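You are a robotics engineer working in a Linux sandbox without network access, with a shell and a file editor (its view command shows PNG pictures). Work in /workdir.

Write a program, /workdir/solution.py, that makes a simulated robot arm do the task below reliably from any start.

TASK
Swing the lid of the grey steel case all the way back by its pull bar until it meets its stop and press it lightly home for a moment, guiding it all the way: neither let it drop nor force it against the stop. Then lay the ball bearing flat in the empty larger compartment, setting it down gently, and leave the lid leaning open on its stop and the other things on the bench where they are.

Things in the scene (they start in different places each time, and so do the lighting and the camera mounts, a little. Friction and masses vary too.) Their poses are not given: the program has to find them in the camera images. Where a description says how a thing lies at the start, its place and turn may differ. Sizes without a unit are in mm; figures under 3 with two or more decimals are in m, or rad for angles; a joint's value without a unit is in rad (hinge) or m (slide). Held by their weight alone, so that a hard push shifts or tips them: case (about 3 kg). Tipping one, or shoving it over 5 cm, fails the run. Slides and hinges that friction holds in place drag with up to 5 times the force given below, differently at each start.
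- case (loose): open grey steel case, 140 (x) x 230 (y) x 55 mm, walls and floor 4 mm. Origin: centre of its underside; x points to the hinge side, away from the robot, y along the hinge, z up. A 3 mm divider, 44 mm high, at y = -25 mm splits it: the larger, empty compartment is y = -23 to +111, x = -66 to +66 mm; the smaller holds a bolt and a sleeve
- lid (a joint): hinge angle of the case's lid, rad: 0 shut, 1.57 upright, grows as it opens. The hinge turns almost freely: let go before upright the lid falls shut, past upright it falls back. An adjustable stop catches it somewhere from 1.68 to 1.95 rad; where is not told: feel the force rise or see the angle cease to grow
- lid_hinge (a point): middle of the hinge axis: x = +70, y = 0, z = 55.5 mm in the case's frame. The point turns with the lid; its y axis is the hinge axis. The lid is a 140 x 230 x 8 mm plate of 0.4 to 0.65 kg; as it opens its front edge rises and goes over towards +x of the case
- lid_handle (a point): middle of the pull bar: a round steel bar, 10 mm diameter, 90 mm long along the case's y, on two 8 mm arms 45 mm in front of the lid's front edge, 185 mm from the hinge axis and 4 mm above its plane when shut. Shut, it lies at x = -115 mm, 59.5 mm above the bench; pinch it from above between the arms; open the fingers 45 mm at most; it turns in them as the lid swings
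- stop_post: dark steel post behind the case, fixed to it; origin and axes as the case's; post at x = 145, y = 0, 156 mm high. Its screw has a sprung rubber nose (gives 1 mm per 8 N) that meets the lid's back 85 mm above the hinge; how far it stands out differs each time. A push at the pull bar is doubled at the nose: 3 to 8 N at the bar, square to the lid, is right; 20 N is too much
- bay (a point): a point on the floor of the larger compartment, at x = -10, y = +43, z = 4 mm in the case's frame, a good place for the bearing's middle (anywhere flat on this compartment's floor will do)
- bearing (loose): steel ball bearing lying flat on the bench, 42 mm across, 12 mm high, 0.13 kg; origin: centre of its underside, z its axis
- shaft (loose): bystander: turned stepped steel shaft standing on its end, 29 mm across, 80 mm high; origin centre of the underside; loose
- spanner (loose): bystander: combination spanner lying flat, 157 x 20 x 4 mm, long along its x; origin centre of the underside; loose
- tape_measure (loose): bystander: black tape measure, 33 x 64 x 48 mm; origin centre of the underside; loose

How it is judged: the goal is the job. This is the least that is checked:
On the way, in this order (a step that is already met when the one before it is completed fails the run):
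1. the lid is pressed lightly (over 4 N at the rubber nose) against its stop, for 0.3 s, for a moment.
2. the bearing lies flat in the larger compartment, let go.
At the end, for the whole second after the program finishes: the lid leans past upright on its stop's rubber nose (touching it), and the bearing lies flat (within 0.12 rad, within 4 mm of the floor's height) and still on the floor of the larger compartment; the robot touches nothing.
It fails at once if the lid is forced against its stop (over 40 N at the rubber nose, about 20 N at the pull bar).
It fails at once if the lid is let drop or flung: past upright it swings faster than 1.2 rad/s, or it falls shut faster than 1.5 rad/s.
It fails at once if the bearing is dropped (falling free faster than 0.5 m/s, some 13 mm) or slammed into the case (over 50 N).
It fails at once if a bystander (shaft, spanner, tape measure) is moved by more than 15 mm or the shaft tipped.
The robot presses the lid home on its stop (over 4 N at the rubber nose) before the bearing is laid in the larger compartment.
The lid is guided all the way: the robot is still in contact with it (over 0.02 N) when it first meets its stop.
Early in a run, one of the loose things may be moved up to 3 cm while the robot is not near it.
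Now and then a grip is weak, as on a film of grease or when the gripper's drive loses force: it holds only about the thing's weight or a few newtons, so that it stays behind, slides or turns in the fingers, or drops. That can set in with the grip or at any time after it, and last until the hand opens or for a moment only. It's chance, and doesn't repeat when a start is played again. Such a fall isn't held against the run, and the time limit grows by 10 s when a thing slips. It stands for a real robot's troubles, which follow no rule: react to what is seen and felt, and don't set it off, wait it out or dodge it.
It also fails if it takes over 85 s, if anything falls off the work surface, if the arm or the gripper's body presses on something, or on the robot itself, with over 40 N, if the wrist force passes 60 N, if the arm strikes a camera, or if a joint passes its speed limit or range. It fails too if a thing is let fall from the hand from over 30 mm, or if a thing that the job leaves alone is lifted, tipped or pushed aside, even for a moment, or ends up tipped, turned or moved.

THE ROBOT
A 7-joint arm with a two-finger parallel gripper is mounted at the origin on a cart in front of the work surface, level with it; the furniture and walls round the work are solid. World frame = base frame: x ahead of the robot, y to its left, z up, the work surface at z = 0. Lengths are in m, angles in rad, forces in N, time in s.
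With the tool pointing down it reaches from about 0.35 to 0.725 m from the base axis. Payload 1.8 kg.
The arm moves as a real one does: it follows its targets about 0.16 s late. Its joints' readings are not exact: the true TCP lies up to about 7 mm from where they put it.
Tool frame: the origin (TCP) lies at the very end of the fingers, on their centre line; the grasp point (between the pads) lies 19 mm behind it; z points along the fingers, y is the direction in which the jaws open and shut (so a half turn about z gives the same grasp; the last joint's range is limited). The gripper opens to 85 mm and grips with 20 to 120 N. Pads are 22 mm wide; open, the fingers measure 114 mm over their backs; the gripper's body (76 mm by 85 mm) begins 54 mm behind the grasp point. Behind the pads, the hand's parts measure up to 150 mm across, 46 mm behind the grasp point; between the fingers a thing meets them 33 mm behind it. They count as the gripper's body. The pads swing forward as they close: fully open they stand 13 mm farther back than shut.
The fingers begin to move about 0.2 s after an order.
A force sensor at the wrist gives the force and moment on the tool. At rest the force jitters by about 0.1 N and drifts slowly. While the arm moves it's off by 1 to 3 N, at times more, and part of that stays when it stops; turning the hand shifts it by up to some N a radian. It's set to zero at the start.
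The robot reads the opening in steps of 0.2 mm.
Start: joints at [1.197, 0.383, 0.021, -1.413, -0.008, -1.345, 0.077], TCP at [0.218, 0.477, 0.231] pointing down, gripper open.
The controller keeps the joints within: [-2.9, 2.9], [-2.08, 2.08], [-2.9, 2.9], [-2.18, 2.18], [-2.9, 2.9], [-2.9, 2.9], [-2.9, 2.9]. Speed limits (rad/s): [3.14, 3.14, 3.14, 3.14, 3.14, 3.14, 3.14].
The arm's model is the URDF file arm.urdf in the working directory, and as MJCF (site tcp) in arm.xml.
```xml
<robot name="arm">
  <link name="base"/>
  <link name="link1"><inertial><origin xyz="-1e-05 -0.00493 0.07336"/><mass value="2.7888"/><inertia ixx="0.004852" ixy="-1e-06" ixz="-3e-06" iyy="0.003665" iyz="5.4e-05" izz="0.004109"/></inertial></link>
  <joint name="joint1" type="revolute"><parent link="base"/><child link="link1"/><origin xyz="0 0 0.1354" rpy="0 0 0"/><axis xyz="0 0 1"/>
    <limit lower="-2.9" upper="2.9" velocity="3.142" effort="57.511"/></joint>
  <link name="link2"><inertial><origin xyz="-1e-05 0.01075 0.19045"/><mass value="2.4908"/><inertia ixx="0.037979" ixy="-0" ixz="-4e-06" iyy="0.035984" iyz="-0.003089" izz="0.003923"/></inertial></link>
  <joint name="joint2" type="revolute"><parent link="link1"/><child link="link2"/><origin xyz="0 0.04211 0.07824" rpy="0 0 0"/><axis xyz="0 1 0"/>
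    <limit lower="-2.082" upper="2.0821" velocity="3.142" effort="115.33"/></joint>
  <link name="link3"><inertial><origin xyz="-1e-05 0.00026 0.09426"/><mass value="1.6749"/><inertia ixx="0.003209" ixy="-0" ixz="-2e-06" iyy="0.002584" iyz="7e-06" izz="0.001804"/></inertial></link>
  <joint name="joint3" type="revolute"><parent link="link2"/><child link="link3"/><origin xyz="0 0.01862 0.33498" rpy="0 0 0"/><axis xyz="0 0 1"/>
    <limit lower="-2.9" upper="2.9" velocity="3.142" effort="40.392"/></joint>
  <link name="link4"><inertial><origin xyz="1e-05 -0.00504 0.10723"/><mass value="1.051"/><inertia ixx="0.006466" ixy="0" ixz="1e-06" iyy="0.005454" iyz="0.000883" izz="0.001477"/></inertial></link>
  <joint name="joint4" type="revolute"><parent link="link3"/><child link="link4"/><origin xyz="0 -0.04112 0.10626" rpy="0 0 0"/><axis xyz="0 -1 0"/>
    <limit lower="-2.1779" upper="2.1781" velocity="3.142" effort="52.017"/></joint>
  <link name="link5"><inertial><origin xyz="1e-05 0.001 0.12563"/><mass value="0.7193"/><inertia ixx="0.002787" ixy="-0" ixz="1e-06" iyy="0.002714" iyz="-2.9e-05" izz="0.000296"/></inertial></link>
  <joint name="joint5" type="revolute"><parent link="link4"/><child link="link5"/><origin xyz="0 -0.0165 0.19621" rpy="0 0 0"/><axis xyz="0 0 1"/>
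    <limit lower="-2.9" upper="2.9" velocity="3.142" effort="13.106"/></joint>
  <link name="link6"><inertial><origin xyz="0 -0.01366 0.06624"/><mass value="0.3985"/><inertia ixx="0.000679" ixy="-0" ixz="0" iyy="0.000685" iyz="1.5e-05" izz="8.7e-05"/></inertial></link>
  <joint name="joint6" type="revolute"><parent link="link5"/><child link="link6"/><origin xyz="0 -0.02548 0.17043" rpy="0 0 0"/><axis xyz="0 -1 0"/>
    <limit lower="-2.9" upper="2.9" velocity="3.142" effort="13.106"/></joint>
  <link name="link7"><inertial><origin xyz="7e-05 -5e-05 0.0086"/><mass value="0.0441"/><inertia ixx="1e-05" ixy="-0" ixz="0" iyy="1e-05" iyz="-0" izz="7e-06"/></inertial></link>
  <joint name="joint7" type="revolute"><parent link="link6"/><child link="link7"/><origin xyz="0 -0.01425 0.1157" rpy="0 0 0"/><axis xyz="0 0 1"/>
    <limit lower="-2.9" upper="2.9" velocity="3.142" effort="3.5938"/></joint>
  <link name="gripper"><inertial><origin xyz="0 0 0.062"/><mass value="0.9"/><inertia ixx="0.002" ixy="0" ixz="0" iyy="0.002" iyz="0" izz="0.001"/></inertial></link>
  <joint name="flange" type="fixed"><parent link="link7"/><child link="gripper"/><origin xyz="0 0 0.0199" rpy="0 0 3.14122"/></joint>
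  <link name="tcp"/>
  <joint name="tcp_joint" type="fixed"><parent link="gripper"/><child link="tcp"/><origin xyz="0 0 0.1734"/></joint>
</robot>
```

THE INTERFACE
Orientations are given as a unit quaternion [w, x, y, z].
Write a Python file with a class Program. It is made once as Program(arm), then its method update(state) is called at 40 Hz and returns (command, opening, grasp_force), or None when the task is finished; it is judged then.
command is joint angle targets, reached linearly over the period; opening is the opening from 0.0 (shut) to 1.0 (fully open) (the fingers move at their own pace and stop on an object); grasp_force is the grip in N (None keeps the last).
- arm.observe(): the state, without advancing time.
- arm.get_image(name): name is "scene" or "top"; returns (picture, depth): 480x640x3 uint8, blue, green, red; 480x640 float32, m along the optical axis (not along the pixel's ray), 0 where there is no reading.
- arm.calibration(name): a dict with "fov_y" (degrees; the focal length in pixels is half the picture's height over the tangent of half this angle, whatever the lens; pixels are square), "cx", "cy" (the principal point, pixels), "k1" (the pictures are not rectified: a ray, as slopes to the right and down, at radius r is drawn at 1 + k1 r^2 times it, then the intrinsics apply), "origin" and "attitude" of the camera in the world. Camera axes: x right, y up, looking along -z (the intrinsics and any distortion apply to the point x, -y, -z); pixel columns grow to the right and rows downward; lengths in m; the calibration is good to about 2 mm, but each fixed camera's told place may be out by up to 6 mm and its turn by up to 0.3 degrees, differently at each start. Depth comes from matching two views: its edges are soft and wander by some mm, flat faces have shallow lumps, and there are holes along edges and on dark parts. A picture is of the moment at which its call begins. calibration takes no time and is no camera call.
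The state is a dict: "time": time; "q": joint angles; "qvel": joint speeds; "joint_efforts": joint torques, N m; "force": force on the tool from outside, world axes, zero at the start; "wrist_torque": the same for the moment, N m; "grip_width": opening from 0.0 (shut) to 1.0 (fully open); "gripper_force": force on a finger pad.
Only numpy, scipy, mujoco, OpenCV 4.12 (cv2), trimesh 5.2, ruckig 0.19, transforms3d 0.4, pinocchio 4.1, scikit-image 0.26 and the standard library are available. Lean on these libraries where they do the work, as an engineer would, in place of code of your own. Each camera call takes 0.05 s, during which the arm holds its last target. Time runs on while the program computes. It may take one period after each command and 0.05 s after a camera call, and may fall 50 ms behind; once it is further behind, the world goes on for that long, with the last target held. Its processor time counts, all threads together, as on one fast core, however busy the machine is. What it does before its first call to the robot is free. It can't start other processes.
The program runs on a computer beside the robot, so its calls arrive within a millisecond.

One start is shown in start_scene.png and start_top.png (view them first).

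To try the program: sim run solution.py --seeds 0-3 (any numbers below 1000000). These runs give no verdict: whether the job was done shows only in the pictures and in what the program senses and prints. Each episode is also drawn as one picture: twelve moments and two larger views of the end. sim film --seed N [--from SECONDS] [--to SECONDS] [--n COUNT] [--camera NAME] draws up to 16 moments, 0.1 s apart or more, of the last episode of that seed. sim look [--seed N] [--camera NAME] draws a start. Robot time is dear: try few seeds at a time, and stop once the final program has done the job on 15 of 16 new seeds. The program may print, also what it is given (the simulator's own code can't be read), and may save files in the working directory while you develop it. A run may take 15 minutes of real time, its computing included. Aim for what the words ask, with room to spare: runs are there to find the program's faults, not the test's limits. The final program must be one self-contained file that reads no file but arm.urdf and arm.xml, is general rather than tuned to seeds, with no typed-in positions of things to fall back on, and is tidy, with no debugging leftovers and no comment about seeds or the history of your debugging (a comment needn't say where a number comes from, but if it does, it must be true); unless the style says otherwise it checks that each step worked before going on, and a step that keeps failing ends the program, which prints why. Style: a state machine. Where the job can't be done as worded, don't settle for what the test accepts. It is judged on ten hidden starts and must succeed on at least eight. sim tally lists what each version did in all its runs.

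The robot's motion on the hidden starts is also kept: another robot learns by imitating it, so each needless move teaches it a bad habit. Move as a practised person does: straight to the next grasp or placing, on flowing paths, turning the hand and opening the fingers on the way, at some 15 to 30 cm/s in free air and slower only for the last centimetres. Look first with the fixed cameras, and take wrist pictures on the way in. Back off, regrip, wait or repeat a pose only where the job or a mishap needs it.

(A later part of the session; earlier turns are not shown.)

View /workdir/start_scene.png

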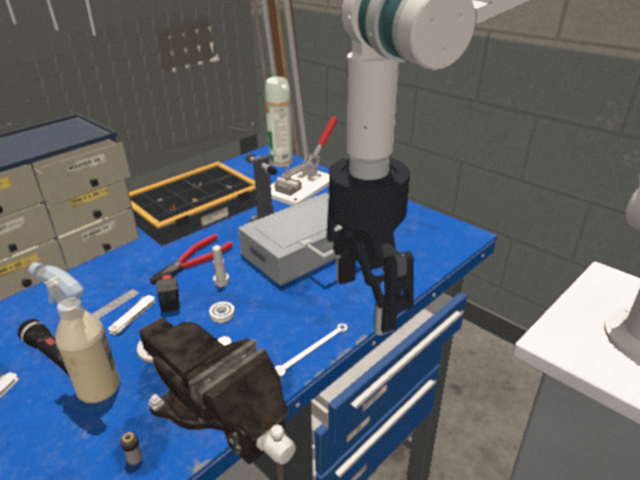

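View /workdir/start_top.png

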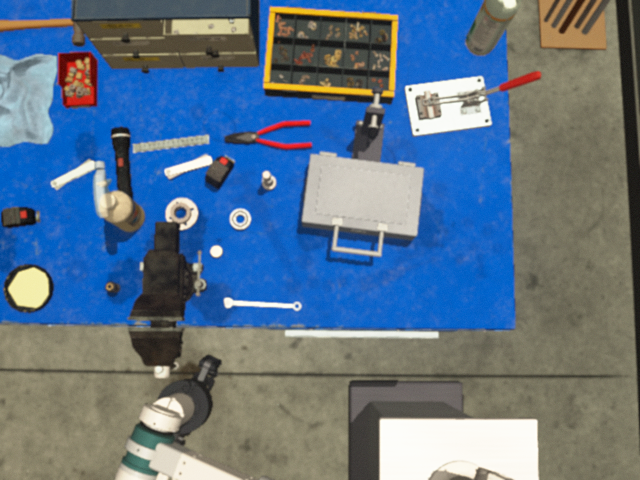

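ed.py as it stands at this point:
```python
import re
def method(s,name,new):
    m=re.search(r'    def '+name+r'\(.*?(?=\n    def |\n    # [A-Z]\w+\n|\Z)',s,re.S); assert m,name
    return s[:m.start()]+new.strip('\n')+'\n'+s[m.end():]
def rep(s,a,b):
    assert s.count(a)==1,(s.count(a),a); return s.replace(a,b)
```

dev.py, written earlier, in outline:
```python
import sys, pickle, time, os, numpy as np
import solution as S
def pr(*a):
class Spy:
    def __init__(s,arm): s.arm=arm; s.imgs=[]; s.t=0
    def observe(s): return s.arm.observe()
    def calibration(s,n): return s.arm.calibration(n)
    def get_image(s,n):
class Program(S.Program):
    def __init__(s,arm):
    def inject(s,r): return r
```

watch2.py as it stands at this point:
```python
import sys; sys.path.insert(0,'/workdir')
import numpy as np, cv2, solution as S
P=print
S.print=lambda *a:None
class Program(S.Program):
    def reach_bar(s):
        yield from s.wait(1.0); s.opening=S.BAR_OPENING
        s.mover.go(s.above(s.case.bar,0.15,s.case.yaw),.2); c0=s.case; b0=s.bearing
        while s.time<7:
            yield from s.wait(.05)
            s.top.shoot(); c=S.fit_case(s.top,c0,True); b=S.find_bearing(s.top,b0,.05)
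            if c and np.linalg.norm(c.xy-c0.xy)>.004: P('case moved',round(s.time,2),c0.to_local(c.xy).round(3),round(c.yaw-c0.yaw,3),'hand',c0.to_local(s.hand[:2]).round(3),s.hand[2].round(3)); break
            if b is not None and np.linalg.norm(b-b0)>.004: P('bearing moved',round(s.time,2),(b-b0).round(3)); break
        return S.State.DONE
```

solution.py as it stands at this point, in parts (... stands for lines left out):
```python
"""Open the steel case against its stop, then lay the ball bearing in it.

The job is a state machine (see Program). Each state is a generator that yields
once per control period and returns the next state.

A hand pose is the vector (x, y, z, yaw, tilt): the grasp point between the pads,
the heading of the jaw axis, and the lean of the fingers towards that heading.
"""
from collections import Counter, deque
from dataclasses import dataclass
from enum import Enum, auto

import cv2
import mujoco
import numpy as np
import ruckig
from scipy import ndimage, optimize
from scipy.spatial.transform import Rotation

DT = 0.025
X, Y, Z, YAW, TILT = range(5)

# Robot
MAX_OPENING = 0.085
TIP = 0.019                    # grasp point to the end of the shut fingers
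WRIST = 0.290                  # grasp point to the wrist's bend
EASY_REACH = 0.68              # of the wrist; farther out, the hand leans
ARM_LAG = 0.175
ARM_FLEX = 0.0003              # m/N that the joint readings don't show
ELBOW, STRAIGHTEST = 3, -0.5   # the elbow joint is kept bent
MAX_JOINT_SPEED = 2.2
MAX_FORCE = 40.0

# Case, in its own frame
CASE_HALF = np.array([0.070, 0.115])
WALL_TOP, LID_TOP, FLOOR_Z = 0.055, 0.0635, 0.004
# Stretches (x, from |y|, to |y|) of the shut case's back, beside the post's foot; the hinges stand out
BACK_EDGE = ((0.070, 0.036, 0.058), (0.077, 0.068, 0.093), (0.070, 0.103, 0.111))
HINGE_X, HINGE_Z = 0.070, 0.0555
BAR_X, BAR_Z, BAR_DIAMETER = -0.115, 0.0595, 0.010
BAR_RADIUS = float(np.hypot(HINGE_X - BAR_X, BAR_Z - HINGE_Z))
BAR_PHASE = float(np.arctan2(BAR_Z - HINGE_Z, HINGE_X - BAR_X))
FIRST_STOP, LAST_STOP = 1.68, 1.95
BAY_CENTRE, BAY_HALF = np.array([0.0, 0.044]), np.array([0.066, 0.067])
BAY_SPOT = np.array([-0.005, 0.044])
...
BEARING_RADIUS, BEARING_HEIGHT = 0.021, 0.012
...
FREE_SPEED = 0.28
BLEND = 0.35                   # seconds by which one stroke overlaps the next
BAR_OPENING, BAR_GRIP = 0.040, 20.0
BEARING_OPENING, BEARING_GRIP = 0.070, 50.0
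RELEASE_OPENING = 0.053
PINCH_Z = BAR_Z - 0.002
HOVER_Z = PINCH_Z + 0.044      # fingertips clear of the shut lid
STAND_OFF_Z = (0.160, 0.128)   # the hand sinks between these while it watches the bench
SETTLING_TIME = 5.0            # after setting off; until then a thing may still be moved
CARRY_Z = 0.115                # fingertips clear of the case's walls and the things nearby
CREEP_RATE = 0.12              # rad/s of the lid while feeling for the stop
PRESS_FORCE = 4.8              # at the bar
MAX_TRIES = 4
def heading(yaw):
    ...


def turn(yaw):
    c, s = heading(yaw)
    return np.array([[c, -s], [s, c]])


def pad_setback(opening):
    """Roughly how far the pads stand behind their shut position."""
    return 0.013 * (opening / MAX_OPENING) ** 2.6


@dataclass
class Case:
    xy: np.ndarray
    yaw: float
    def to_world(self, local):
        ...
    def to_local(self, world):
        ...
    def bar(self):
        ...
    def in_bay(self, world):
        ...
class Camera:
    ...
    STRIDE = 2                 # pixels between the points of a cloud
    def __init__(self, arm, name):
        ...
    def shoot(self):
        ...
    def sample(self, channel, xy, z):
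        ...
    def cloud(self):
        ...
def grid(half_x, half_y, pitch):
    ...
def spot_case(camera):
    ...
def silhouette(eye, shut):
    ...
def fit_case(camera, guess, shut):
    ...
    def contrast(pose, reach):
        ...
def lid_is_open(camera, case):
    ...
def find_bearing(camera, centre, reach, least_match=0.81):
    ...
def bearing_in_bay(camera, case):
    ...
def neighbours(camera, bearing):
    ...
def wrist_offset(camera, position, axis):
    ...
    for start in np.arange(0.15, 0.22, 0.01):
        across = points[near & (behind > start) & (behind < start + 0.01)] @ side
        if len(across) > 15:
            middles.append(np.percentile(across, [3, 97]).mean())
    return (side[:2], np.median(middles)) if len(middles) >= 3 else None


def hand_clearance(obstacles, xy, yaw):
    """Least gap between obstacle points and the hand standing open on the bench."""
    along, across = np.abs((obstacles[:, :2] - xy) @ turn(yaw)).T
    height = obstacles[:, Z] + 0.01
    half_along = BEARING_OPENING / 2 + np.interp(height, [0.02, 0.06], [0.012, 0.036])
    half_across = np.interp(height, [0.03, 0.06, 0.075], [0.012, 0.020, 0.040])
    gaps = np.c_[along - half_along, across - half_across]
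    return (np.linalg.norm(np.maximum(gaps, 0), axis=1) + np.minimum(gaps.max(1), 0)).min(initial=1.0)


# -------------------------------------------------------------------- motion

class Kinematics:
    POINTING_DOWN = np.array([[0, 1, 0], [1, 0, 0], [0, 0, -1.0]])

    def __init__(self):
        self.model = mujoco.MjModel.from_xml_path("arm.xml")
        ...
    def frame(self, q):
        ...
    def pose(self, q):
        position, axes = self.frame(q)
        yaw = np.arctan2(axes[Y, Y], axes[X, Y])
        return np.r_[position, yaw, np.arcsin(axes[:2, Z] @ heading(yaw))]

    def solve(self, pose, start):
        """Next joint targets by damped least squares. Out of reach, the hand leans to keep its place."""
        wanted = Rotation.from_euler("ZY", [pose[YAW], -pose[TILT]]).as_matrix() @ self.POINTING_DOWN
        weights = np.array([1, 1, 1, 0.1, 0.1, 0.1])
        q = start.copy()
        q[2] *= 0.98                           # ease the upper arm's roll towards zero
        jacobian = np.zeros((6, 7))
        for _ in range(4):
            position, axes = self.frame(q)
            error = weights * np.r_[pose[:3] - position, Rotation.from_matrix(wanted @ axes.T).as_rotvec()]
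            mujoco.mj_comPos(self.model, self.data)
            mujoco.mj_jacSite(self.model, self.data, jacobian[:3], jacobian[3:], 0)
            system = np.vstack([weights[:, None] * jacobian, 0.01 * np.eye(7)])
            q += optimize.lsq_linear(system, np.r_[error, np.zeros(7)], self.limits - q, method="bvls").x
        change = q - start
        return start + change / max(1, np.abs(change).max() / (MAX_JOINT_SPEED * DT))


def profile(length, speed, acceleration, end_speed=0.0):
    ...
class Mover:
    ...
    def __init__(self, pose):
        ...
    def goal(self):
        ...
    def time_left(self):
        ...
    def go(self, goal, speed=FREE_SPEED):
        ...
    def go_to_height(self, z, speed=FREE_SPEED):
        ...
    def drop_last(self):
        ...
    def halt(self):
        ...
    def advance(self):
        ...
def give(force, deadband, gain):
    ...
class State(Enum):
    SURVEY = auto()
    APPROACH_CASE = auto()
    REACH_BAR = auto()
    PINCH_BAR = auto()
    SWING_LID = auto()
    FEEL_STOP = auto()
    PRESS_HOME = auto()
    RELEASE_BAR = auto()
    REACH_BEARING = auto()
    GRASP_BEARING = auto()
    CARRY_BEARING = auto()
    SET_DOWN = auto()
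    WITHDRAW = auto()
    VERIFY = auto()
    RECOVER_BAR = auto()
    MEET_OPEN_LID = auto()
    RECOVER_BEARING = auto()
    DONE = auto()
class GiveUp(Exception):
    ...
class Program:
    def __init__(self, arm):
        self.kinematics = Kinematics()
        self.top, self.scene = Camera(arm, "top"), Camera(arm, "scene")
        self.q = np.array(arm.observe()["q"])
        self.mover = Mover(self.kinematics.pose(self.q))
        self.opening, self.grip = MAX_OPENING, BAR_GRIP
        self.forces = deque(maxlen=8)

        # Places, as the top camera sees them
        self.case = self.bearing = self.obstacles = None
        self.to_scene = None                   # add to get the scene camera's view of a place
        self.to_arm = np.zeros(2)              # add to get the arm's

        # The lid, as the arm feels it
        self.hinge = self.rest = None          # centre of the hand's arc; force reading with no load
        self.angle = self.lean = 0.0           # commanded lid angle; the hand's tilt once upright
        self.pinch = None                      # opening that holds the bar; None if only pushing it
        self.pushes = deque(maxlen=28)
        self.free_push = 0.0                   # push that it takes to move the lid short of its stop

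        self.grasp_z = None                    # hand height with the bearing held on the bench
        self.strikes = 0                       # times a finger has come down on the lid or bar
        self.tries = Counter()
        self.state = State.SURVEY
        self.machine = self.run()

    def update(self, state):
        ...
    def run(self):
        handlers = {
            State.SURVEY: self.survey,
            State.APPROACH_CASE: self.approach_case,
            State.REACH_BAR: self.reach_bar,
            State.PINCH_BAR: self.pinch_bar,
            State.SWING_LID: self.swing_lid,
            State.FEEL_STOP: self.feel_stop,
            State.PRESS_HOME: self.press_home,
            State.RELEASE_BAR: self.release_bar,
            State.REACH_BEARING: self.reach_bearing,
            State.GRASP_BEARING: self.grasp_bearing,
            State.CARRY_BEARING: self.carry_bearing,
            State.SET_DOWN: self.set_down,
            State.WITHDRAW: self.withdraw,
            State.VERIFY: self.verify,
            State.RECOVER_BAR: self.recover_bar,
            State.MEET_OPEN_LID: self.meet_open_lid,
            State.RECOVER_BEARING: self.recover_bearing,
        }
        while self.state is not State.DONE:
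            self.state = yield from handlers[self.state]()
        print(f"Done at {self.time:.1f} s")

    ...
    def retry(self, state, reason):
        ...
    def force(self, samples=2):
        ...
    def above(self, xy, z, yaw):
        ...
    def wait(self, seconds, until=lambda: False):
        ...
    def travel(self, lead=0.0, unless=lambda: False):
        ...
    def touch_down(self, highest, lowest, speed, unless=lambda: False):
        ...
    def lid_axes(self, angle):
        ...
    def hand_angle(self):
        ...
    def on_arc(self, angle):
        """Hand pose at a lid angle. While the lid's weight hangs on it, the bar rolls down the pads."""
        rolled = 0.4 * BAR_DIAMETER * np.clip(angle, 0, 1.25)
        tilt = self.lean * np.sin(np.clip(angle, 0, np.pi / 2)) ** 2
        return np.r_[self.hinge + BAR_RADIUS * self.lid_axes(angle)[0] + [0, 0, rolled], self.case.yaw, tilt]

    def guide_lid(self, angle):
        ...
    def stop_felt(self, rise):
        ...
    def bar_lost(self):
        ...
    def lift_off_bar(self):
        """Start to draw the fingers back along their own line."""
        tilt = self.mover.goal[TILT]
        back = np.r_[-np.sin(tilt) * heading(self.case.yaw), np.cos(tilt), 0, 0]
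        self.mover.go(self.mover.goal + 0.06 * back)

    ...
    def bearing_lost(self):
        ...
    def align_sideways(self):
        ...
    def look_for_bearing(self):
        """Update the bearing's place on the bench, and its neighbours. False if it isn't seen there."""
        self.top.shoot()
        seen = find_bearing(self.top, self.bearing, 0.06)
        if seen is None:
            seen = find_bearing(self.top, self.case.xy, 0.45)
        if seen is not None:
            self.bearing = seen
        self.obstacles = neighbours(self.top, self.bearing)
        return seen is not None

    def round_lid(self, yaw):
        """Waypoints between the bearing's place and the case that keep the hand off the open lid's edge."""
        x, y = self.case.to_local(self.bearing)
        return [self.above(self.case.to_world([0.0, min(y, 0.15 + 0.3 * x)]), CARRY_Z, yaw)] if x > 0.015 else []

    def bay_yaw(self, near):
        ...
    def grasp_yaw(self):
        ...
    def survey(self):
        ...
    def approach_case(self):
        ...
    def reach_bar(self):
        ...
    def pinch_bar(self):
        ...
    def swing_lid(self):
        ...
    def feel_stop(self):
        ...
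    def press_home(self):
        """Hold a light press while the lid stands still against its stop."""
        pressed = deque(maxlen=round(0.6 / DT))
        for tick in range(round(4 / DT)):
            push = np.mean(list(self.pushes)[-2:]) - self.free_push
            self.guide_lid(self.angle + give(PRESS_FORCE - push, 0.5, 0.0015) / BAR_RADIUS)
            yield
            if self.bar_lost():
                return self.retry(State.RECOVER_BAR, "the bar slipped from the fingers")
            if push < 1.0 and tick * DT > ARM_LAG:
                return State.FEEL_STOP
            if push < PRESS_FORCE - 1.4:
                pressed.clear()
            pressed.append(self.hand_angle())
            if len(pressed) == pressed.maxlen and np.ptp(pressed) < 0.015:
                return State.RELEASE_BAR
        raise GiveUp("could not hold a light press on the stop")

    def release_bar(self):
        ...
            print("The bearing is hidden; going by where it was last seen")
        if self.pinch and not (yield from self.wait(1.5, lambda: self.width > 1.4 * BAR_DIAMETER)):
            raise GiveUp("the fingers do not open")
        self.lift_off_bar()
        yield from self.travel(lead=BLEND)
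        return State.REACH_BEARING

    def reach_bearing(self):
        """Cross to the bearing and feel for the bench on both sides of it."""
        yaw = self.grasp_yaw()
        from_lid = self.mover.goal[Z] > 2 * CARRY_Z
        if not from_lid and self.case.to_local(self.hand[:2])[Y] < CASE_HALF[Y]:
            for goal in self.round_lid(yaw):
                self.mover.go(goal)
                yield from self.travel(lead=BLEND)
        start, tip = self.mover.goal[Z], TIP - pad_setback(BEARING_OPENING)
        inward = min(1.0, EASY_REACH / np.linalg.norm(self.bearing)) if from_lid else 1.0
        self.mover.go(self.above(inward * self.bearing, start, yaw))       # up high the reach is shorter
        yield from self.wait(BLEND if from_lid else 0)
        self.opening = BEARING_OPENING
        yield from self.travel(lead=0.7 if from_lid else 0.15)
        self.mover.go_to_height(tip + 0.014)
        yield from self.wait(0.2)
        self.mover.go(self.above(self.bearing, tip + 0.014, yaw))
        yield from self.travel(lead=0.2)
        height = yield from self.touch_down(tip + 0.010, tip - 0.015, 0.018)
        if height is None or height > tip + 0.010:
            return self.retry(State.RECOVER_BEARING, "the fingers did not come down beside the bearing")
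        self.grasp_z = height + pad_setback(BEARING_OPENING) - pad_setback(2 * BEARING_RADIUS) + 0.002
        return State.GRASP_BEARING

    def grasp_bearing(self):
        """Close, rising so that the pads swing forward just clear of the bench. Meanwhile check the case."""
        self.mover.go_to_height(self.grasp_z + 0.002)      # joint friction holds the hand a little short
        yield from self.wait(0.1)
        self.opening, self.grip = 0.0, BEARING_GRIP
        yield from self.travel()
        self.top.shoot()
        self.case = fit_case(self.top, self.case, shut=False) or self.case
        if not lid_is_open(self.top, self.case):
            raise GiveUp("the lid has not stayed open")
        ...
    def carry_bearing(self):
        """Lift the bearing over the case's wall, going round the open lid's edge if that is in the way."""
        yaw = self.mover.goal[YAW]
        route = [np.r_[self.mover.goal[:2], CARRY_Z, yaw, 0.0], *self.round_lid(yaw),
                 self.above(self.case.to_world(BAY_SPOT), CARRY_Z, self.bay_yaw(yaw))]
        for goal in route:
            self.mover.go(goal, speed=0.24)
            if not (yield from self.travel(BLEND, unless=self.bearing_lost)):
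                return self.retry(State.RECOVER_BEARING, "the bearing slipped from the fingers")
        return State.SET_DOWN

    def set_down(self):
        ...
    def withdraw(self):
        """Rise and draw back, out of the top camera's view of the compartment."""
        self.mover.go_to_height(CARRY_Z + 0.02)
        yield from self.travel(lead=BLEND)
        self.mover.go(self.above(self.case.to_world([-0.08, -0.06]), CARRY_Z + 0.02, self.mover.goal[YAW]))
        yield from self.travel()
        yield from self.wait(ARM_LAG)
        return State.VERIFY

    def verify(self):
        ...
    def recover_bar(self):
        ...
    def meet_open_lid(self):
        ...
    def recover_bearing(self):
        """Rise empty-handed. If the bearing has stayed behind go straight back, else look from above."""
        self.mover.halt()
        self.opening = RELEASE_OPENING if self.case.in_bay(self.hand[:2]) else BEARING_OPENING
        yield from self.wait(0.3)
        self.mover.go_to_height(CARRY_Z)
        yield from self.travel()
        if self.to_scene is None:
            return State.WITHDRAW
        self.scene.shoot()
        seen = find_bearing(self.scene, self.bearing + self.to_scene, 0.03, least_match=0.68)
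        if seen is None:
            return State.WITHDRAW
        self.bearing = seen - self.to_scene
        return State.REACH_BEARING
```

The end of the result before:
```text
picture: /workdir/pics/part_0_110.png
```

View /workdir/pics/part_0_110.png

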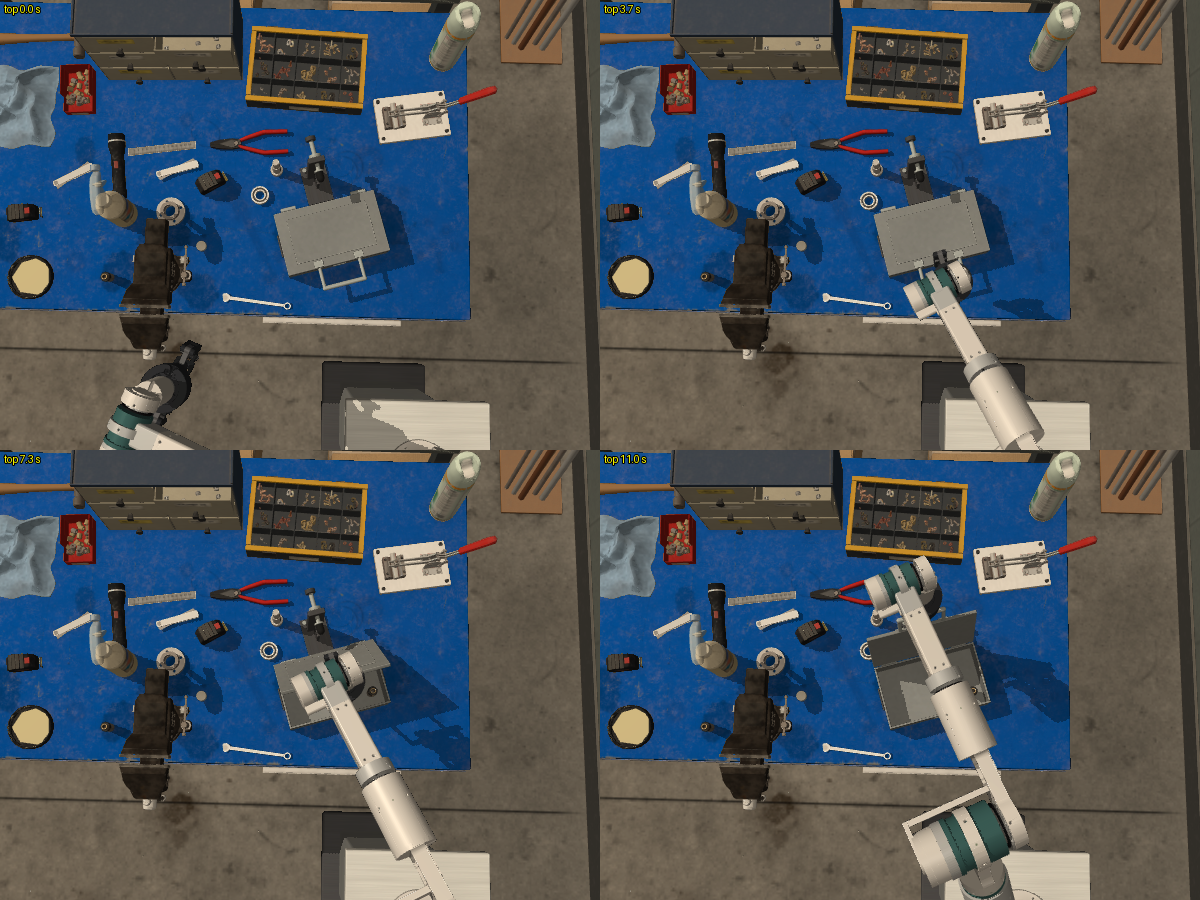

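```bash
cd /workdir; python - <<'E'
from ed import *
s=open('solution_dbg.py').read()
s=rep(s,"""A hand pose is the vector (x, y, z, yaw, tilt): the grasp point between the pads,
the heading of the jaw axis, and the lean of the fingers towards that heading.""","""A hand pose is the vector (x, y, z, yaw, tilt, roll): the grasp point between the
pads, the heading of the jaw axis, the lean of the fingertips towards that heading,
and the lean of the wrist to the left of it (about the jaw axis).""")
s=rep(s,"X, Y, Z, YAW, TILT = range(5)","X, Y, Z, YAW, TILT, ROLL = range(6)")
s=rep(s,"WRIST = 0.290","PAD_HALF_WIDTH = 0.011\nWRIST = 0.290")
s=rep(s,"""def pad_setback(opening):
    \"\"\"Roughly how far the pads stand behind their shut position.\"\"\"
    return 0.013 * (opening / MAX_OPENING) ** 2.6
""","""def attitude(yaw, tilt, roll):
    \"\"\"The hand's axes as columns: along the jaws, across them, and back from the fingertips.\"\"\"
    return Rotation.from_euler("ZYX", [yaw, -tilt, -roll]).as_matrix()


def standing_height(opening, roll):
    \"\"\"Height of the grasp point with the pads on the bench. Open pads stand farther back.\"\"\"
    setback = 0.013 * (opening / MAX_OPENING) ** 2.6
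    return (TIP - setback) * np.cos(roll) + PAD_HALF_WIDTH * np.sin(roll)
""")
a=s.index("def hand_clearance("); b=s.index("# -------------------------------------------------------------------- motion")
s=s[:a]+'''def lid_side(case, angle):
    """Points on the part of the open lid that is nearest the larger compartment's side."""
    outward, y = np.meshgrid(np.linspace(0, 2 * CASE_HALF[X], 20), np.linspace(0.05, CASE_HALF[Y], 8))
    x, z = HINGE_X + 0.004 - outward * np.cos(angle), HINGE_Z + outward * np.sin(angle)
    return np.c_[case.to_world(np.c_[x.ravel(), y.ravel()]), z.ravel()]


def hand_clearance(obstacles, xy, yaw, roll):
    """Least gap between obstacle points and the hand standing open on the bench."""
    along, across, back = ((obstacles - np.r_[xy, -0.01]) @ attitude(yaw, 0, roll)).T
    half_along = BEARING_OPENING / 2 + np.interp(back, [0.02, 0.06], [0.012, 0.036])
    half_across = np.interp(back, [0.03, 0.06, 0.075], [0.012, 0.020, 0.040])
    gaps = np.c_[np.abs(along) - half_along, np.abs(across) - half_across]
    return (np.linalg.norm(np.maximum(gaps, 0), axis=1) + np.minimum(gaps.max(1), 0)).min()


'''+s[b:]
s=rep(s,"""        yaw = np.arctan2(axes[Y, Y], axes[X, Y])
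        return np.r_[position, yaw, np.arcsin(axes[:2, Z] @ heading(yaw))]""","""        return np.r_[position, Rotation.from_matrix(axes @ self.POINTING_DOWN.T).as_euler("ZYX") * [1, -1, -1]]""")
s=rep(s,"""Rotation.from_euler("ZY", [pose[YAW], -pose[TILT]]).as_matrix() @""","attitude(*pose[YAW:]) @")
s=method(s,'above','''
    def above(self, xy, z, yaw, roll=0.0):
        """Hand pose, fingers down, at a place seen by the top camera."""
        return np.r_[xy + self.to_arm, z, yaw, 0.0, roll]
''')
s=rep(s,"+ [0, 0, rolled], self.case.yaw, tilt]","+ [0, 0, rolled], self.case.yaw, tilt, 0.0]")
s=rep(s,"""        tilt = self.mover.goal[TILT]
        back = np.r_[-np.sin(tilt) * heading(self.case.yaw), np.cos(tilt), 0, 0]
        self.mover.go(self.mover.goal + 0.06 * back)
""","""        self.mover.go(backed_off(self.mover.goal, self.mover.goal[Z] + 0.06))
""")
s=rep(s,"def give(",'''def backed_off(pose, z):
    """The pose slid along the line of the fingers to a height."""
    back = attitude(*pose[YAW:])[:, Z]
    return pose + np.r_[back * (z - pose[Z]) / back[Z], 0, 0, 0]


def give(''')
s=rep(s,"self.obstacles = neighbours(self.top, self.bearing)","self.obstacles = np.vstack([neighbours(self.top, self.bearing), lid_side(self.case, self.stop_angle)])")
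s=rep(s,"        self.pinch = None                      #","        self.stop_angle = None\n        self.pinch = None                      #")
s=rep(s,"                return State.RELEASE_BAR\n","                self.stop_angle = np.clip(self.hand_angle(), FIRST_STOP, LAST_STOP)\n                return State.RELEASE_BAR\n")
a=s.index("    def round_lid("); b=s.index("    # States")
s=s[:a]+'''    def round_lid(self, pose):
        """Waypoints from a pose on the bench up and towards the case, clear of the open lid's edge."""
        raised = backed_off(pose, CARRY_Z)
        x, y = self.case.to_local(raised[:2] - self.to_arm)
        if x < 0.015:
            return [raised]
        y = max(y, CASE_HALF[Y] + 0.075)
        return [self.above(self.case.to_world(xy), CARRY_Z, pose[YAW], pose[ROLL])
                for xy in ([x, y], [0.0, min(y, 0.15 + 0.3 * x)])]

    def bay_yaw(self, yaw, roll):
        """Jaw heading in the compartment. An upright hand has most room along the nearest diagonal."""
        return self.case.yaw + (0.0 if roll > 0.01 else np.copysign(np.pi / 4, yaw - self.case.yaw))

    def plan_grasp(self):
        """Pose at the bearing that clears its neighbours with little turning and, if possible, no lean.

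        Close beside the lid the hand leans away from it about the jaw axis, so the pads stay upright.
        """
        upright = [(degrees, 0.0) for degrees in range(-105, 61, 15)]
        leaning = [(degrees, roll) for degrees in (-15, 0, 15) for roll in (0.2, 0.35, 0.5, 0.6)]
        options = []
        for degrees, roll in upright + leaning:
            yaw = self.case.yaw + np.radians(degrees)
            gap = hand_clearance(self.obstacles, self.bearing, yaw, roll)
            turning = abs(yaw - self.mover.goal[YAW]) + 1.5 * abs(yaw - self.bay_yaw(yaw, roll))
            effort = 0.004 * turning + (0.008 + 0.015 * roll if roll else 0.0)
            options.append((min(gap, 0.025) - effort, gap, yaw, roll))
        _, gap, yaw, roll = max(options)
        print('yaw', np.degrees(yaw - self.case.yaw).round(), roll, gap.round(4), self.case.to_local(self.bearing).round(3)) #DEV
        if gap < -0.003:
            raise GiveUp("there is no room for the hand at the bearing")
        xy = self.bearing + PAD_HALF_WIDTH * np.sin(roll) * heading(yaw + np.pi / 2)
        return self.above(xy, standing_height(BEARING_OPENING, roll), yaw, roll)

'''+s[b:]
s=method(s,'reach_bearing','''
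    def reach_bearing(self):
        """Cross to the bearing and feel for the bench on both sides of it."""
        grasp = self.plan_grasp()
        entry = backed_off(grasp, CARRY_Z)
        final = grasp + [0, 0, 0.014, 0, 0, 0]
        if self.mover.goal[Z] > 2 * CARRY_Z:           # coming from the bar; up there the reach is shorter
            inward = min(1.0, EASY_REACH / np.linalg.norm(grasp[:2]))
            self.mover.go(np.r_[inward * entry[:2], self.mover.goal[Z], entry[YAW], 0.0, 0.0])
            yield from self.wait(BLEND)
            self.opening = BEARING_OPENING
            yield from self.travel(lead=0.7)
            self.mover.go(entry)
            yield from self.travel(lead=0.45)
        else:
            self.opening = BEARING_OPENING
            over_case = self.case.to_local(self.hand[:2])[Y] < CASE_HALF[Y]
            for goal in reversed(self.round_lid(grasp)) if over_case else [entry]:
                self.mover.go(goal)
                yield from self.travel(lead=0.25)
        self.mover.go(final)
        yield from self.travel(lead=0.2)
        height = yield from self.touch_down(grasp[Z] + 0.010, grasp[Z] - 0.015, 0.018)
        if height is None or height > grasp[Z] + 0.010:
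            return self.retry(State.RECOVER_BEARING, "the fingers did not come down beside the bearing")
        print('bench', round(height - grasp[Z], 4)) #DEV
        self.grasp_z = height - grasp[Z] + standing_height(2 * BEARING_RADIUS, grasp[ROLL]) + 0.002
        return State.GRASP_BEARING
''')
a=s.index("        yaw = self.mover.goal[YAW]\n        route"); b=s.index("            self.mover.go(goal, speed=0.24)")
s=s[:a]+'''        grasp = self.mover.goal
        yaw, roll = grasp[YAW], grasp[ROLL]
        spot = self.case.to_world(BAY_SPOT - [0, 0.04 * roll])         # a leaning hand needs room to its left
        for goal in self.round_lid(grasp) + [self.above(spot, CARRY_Z, self.bay_yaw(yaw, roll), roll)]:
'''+s[b:]
s=rep(s,"""        self.mover.go_to_height(CARRY_Z)
        yield from self.travel()
        if self.to_scene""","""        self.mover.go(backed_off(self.mover.goal, CARRY_Z))
        yield from self.travel()
        if self.to_scene""")
s=rep(s,"""        self.mover.go_to_height(CARRY_Z + 0.02)
        yield from self.travel(lead=BLEND)
""","""        self.mover.go_to_height(CARRY_Z + 0.02)
        yield from self.travel(lead=BLEND)
        if self.case.to_local(self.hand[:2])[X] > 0.03:        # after a mishap beside the lid
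            self.mover.go(self.round_lid(self.mover.goal)[-1])
            yield from self.travel(lead=BLEND)
""")
open('solution_dbg.py','w').write(s)
open('solution.py','w').write(s)
s=open('dev.py').read()
open('roll.py','w').write("import sys; sys.path.insert(0,'/workdir')\nimport dev, solution as S\n_h=S.hand_clearance\nS.hand_clearance=lambda o,xy,y,r:_h(o,xy,y,r) if r==(.6 if xy[1]<.33 else .35) else -1+0*_h(o,xy,y,r)\nProgram=dev.Program\n")
E
rm logs/*; sim run dev.py --seeds 110 | grep -v drawn; sim run roll.py --seeds 0-1 | grep -v drawn; python plot.py $(ls -tr logs/* | head -1) 10 30
```

View /workdir/pics/m.png

```text
seed 110: ran (20.92 s)
  peaks (forces smoothed over 0.04 s; joint_speed as a share of its limit): {'wrist_N': 8.32, 'joint_speed': 0.81}
  printed:
    bearing [0.5926 0.3641] [0.0013 0.0035]
    bearing moved 3.475 [-0.012 -0.021]
    centred 0.0064 0.0093
    stop 1.801 1.26 lean 0.05
    sideways 0.0029
    The bearing is hidden; going by where it was last seen
    yaw -15.0 0.6 0.0158 [0.112 0.117]
    bench 0.0023
    floor 0.004
    races 0.73 [ -5 -30]
    Done at 19.6 s
    logs/504_201.pkl APPROACH_@0.0 REACH_BAR@3.5 PINCH_BAR@5.0 SWING_LID@5.6 FEEL_STOP@8.0 PRESS_HOM@9.9 RELEASE_B@10.5 REACH_BEA@11.3 GRASP_BEA@13.9 CARRY_BEA@14.4 SET_DOWN@16.5 WITHDRAW@17.9 VERIFY@19.6 DONE@19.6
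    press max 6.2 median 5.6 F {'PINCH_BAR': 10, 'SWING_LID': 9} stop [1.81]
1 run
seed 0: ran (21.72 s)
  peaks (forces smoothed over 0.04 s; joint_speed as a share of its limit): {'wrist_N': 6.72, 'joint_speed': 0.67}
  printed:
    bearing [0.5383 0.309 ] [-0.0058 -0.0001]
    case moved 3.225 [0.01  0.013]
    centred 0.0053 0.0093
    stop 1.865 0.54 lean 0.0
    sideways 0.0026
    yaw 0.0 0.6 0.0384 [-0.041  0.185]
    bench 0.0028
    floor -0.0001
    races 0.83 [  0 -32]
    Done at 20.4 s
    logs/515_107.pkl APPROACH_@0.0 REACH_BAR@3.2 PINCH_BAR@4.8 SWING_LID@5.4 FEEL_STOP@7.8 PRESS_HOM@10.2 RELEASE_B@10.8 REACH_BEA@11.6 GRASP_BEA@14.8 CARRY_BEA@15.3 SET_DOWN@16.9 WITHDRAW@18.7 VERIFY@20.4 DONE@20.4
    press max 5.9 median 5.5 F {'SWING_LID': 7, 'PRESS_HOM': 8, 'RELEASE_B': 7} stop [1.87]
seed 1: ran (21.4 s)
  peaks (forces smoothed over 0.04 s; joint_speed as a share of its limit): {'wrist_N': 6.46, 'joint_speed': 0.37}
  printed:
    bearing [0.518  0.3631] [ 0.0009 -0.0008]
    case moved 3.75 [-0.008 -0.018]
    centred 0.0045 0.0093
    stop 1.766 0.57 lean 0.0
    sideways 0.0088
    yaw 0.0 0.35 0.0392 [0.07 0.23]
    bench 0.004
    floor -0.0019
    races 0.77 [  0 -15]
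    Done at 20.1 s
    logs/520_142.pkl APPROACH_@0.0 REACH_BAR@3.8 PINCH_BAR@5.3 SWING_LID@5.9 FEEL_STOP@8.3 PRESS_HOM@9.8 RELEASE_B@10.5 REACH_BEA@11.3 GRASP_BEA@14.2 CARRY_BEA@14.7 SET_DOWN@16.5 WITHDRAW@18.4 VERIFY@20.0 DONE@20.1
    press max 5.9 median 5.6 F {'PINCH_BAR': 8, 'SWING_LID': 8, 'GRASP_BEA': 7} stop [1.77]
2 run
```

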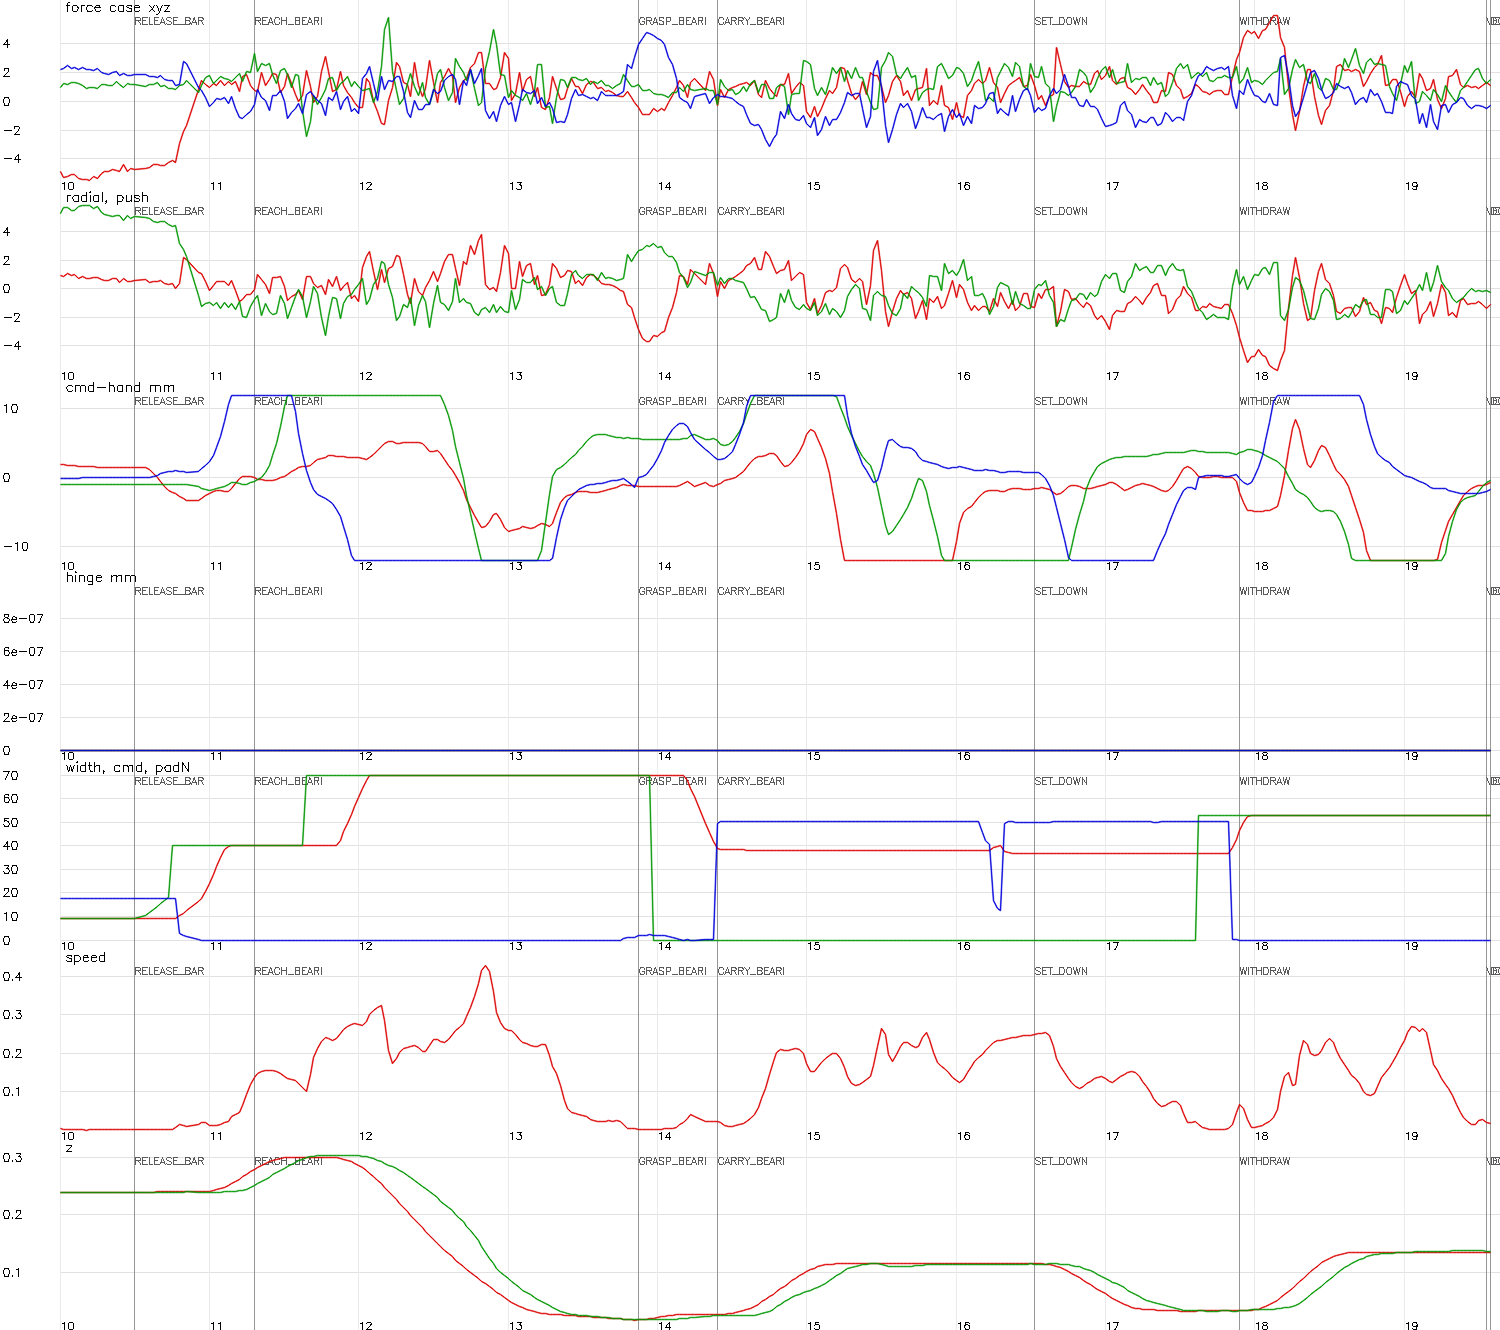

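```bash
cd /workdir; python - <<'E'
from ed import *
s=open('solution_dbg.py').read()
s=rep(s,"MAX_JOINT_SPEED = 2.2","MAX_JOINT_SPEED = 1.9")
s=method(s,'bay_yaw','''
    def bay_yaw(self, yaw, roll):
        """The compartment's diagonal, where the hand has most room: the nearer, or leaning off the lid."""
        return self.case.yaw + (np.pi / 4 if roll > 0.01 or yaw > self.case.yaw else -np.pi / 4)
''')
s=rep(s,"for degrees in (-15, 0, 15) for","for degrees in (-15, 0, 15, 30) for")
s=rep(s,"""            effort = 0.004 * turning + (0.008 + 0.015 * roll if roll else 0.0)
""","""            effort = 0.004 * turning
            if roll:
                wrist = self.bearing + (WRIST + CARRY_Z) * attitude(yaw, 0, roll)[:2, Z]
                effort += 0.006 + 0.015 * roll + 0.1 * max(np.linalg.norm(wrist) - 0.74, 0)
""")
a=s.index("        yaw, roll = grasp[YAW]"); b=s.index("            self.mover.go(goal, speed=0.24)")
s=s[:a]+'''        yaw, roll = self.bay_yaw(grasp[YAW], grasp[ROLL]), grasp[ROLL]
        spot = self.case.to_world(BAY_SPOT) - 0.06 * attitude(yaw, 0, roll)[:2, Z]     # centres a leaning hand
        for goal in self.round_lid(grasp) + [self.above(spot, CARRY_Z, yaw, roll)]:
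'''+s[b:]
s=rep(s,"self.case.to_local(self.hand[:2])[X] > 0.03: ","self.case.to_local(self.hand[:2])[Y] > CASE_HALF[Y]:")
s=rep(s,"[Y]:       # after a mishap beside the lid","[Y]:       # after a mishap on the bench")
open('solution_dbg.py','w').write(s)
open('solution.py','w').write(s)
E
rm logs/*; sim run dev.py --seeds 110 | grep -v drawn; sim run roll.py --seeds 0 | grep -v drawn; sim run dev.py --seeds 4-5 | grep -v drawn;  python plot.py logs/504_201.pkl 10 30
```

View /workdir/pics/m.png

```text
seed 110: ran (21.32 s)
  peaks (forces smoothed over 0.04 s; joint_speed as a share of its limit): {'wrist_N': 8.32, 'joint_speed': 0.69}
  printed:
    bearing [0.5926 0.3641] [0.0013 0.0035]
    bearing moved 3.475 [-0.012 -0.021]
    centred 0.0064 0.0093
    stop 1.801 1.26 lean 0.05
    sideways 0.0029
    The bearing is hidden; going by where it was last seen
    yaw -15.0 0.5 0.0135 [0.112 0.117]
    bench 0.003
    floor 0.0008
    races 0.75 [ 26 -26]
    Done at 20.0 s
    logs/504_201.pkl APPROACH_@0.0 REACH_BAR@3.5 PINCH_BAR@5.0 SWING_LID@5.6 FEEL_STOP@8.0 PRESS_HOM@9.9 RELEASE_B@10.5 REACH_BEA@11.3 GRASP_BEA@13.8 CARRY_BEA@14.3 SET_DOWN@16.6 WITHDRAW@18.3 VERIFY@19.9 DONE@20.0
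    press max 6.2 median 5.6 F {'PINCH_BAR': 10, 'SWING_LID': 9, 'WITHDRAW': 7} stop [1.81]
1 run
seed 0: ran (21.7 s)
  peaks (forces smoothed over 0.04 s; joint_speed as a share of its limit): {'wrist_N': 6.72, 'joint_speed': 0.44}
  printed:
    bearing [0.5383 0.309 ] [-0.0058 -0.0001]
    case moved 3.225 [0.01  0.013]
    centred 0.0053 0.0093
    stop 1.865 0.54 lean 0.0
    sideways 0.0026
    yaw 30.0 0.6 0.0336 [-0.041  0.185]
    bench 0.0035
    floor 0.0012
    races 0.81 [ 27 -29]
    Done at 20.4 s
    logs/515_107.pkl APPROACH_@0.0 REACH_BAR@3.2 PINCH_BAR@4.8 SWING_LID@5.4 FEEL_STOP@7.8 PRESS_HOM@10.2 RELEASE_B@10.8 REACH_BEA@11.6 GRASP_BEA@14.8 CARRY_BEA@15.3 SET_DOWN@16.9 WITHDRAW@18.6 VERIFY@20.3 DONE@20.4
    press max 5.9 median 5.5 F {'SWING_LID': 7, 'PRESS_HOM': 8, 'RELEASE_B': 7, 'WITHDRAW': 7} stop [1.87]
1 run
seed 4: ran (21.37 s)
  peaks (forces smoothed over 0.04 s; joint_speed as a share of its limit): {'wrist_N': 6.98, 'joint_speed': 0.72}
  printed:
    bearing [0.5378 0.4447] [0.002  0.0004]
    case moved 3.825 [-0.008  0.016]
    centred 0.0073 0.0093
    stop 1.855 0.89 lean 0.12
    sideways 0.0075
    yaw 0.0 0.0 0.0238 [-0.012  0.222]
    bench 0.005
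    floor 0.0023
    races 0.81 [-8  4]
    Done at 20.0 s
    logs/542_206.pkl APPROACH_@0.0 REACH_BAR@3.8 PINCH_BAR@5.3 SWING_LID@6.0 FEEL_STOP@8.3 PRESS_HOM@10.7 RELEASE_B@11.3 REACH_BEA@12.1 GRASP_BEA@14.8 CARRY_BEA@15.4 SET_DOWN@16.7 WITHDRAW@18.3 VERIFY@20.0 DONE@20.0
    press max 6.0 median 5.6 F {'PINCH_BAR': 7, 'SWING_LID': 7, 'PRESS_HOM': 7, 'GRASP_BEA': 8} stop [1.86]
seed 5: ran (18.47 s)
  peaks (forces smoothed over 0.04 s; joint_speed as a share of its limit): {'wrist_N': 7.7, 'joint_speed': 0.4}
  printed:
    bearing [0.5957 0.3185] [0.0032 0.001 ]
    case moved 2.1 [0.014 0.018]
    centred 0.0026 0.0093
    stop 1.715 1.26 lean 0.2
    sideways 0.005
    yaw 15.0 0.0 0.0214 [-0.006  0.165]
    bench 0.0049
    floor -0.0016
    races 0.79 [-3  0]
    Done at 17.1 s
    logs/565_136.pkl APPROACH_@0.0 REACH_BAR@2.1 PINCH_BAR@3.7 SWING_LID@4.3 FEEL_STOP@6.7 PRESS_HOM@7.8 RELEASE_B@8.5 REACH_BEA@9.3 GRASP_BEA@11.8 CARRY_BEA@12.4 SET_DOWN@13.5 WITHDRAW@15.4 VERIFY@17.1 DONE@17.1
    press max 5.2 median 4.8 F {'SWING_LID': 9, 'FEEL_STOP': 7, 'PRESS_HOM': 8, 'RELEASE_B': 7, 'GRASP_BEA': 7} stop [1.72]
2 run
```

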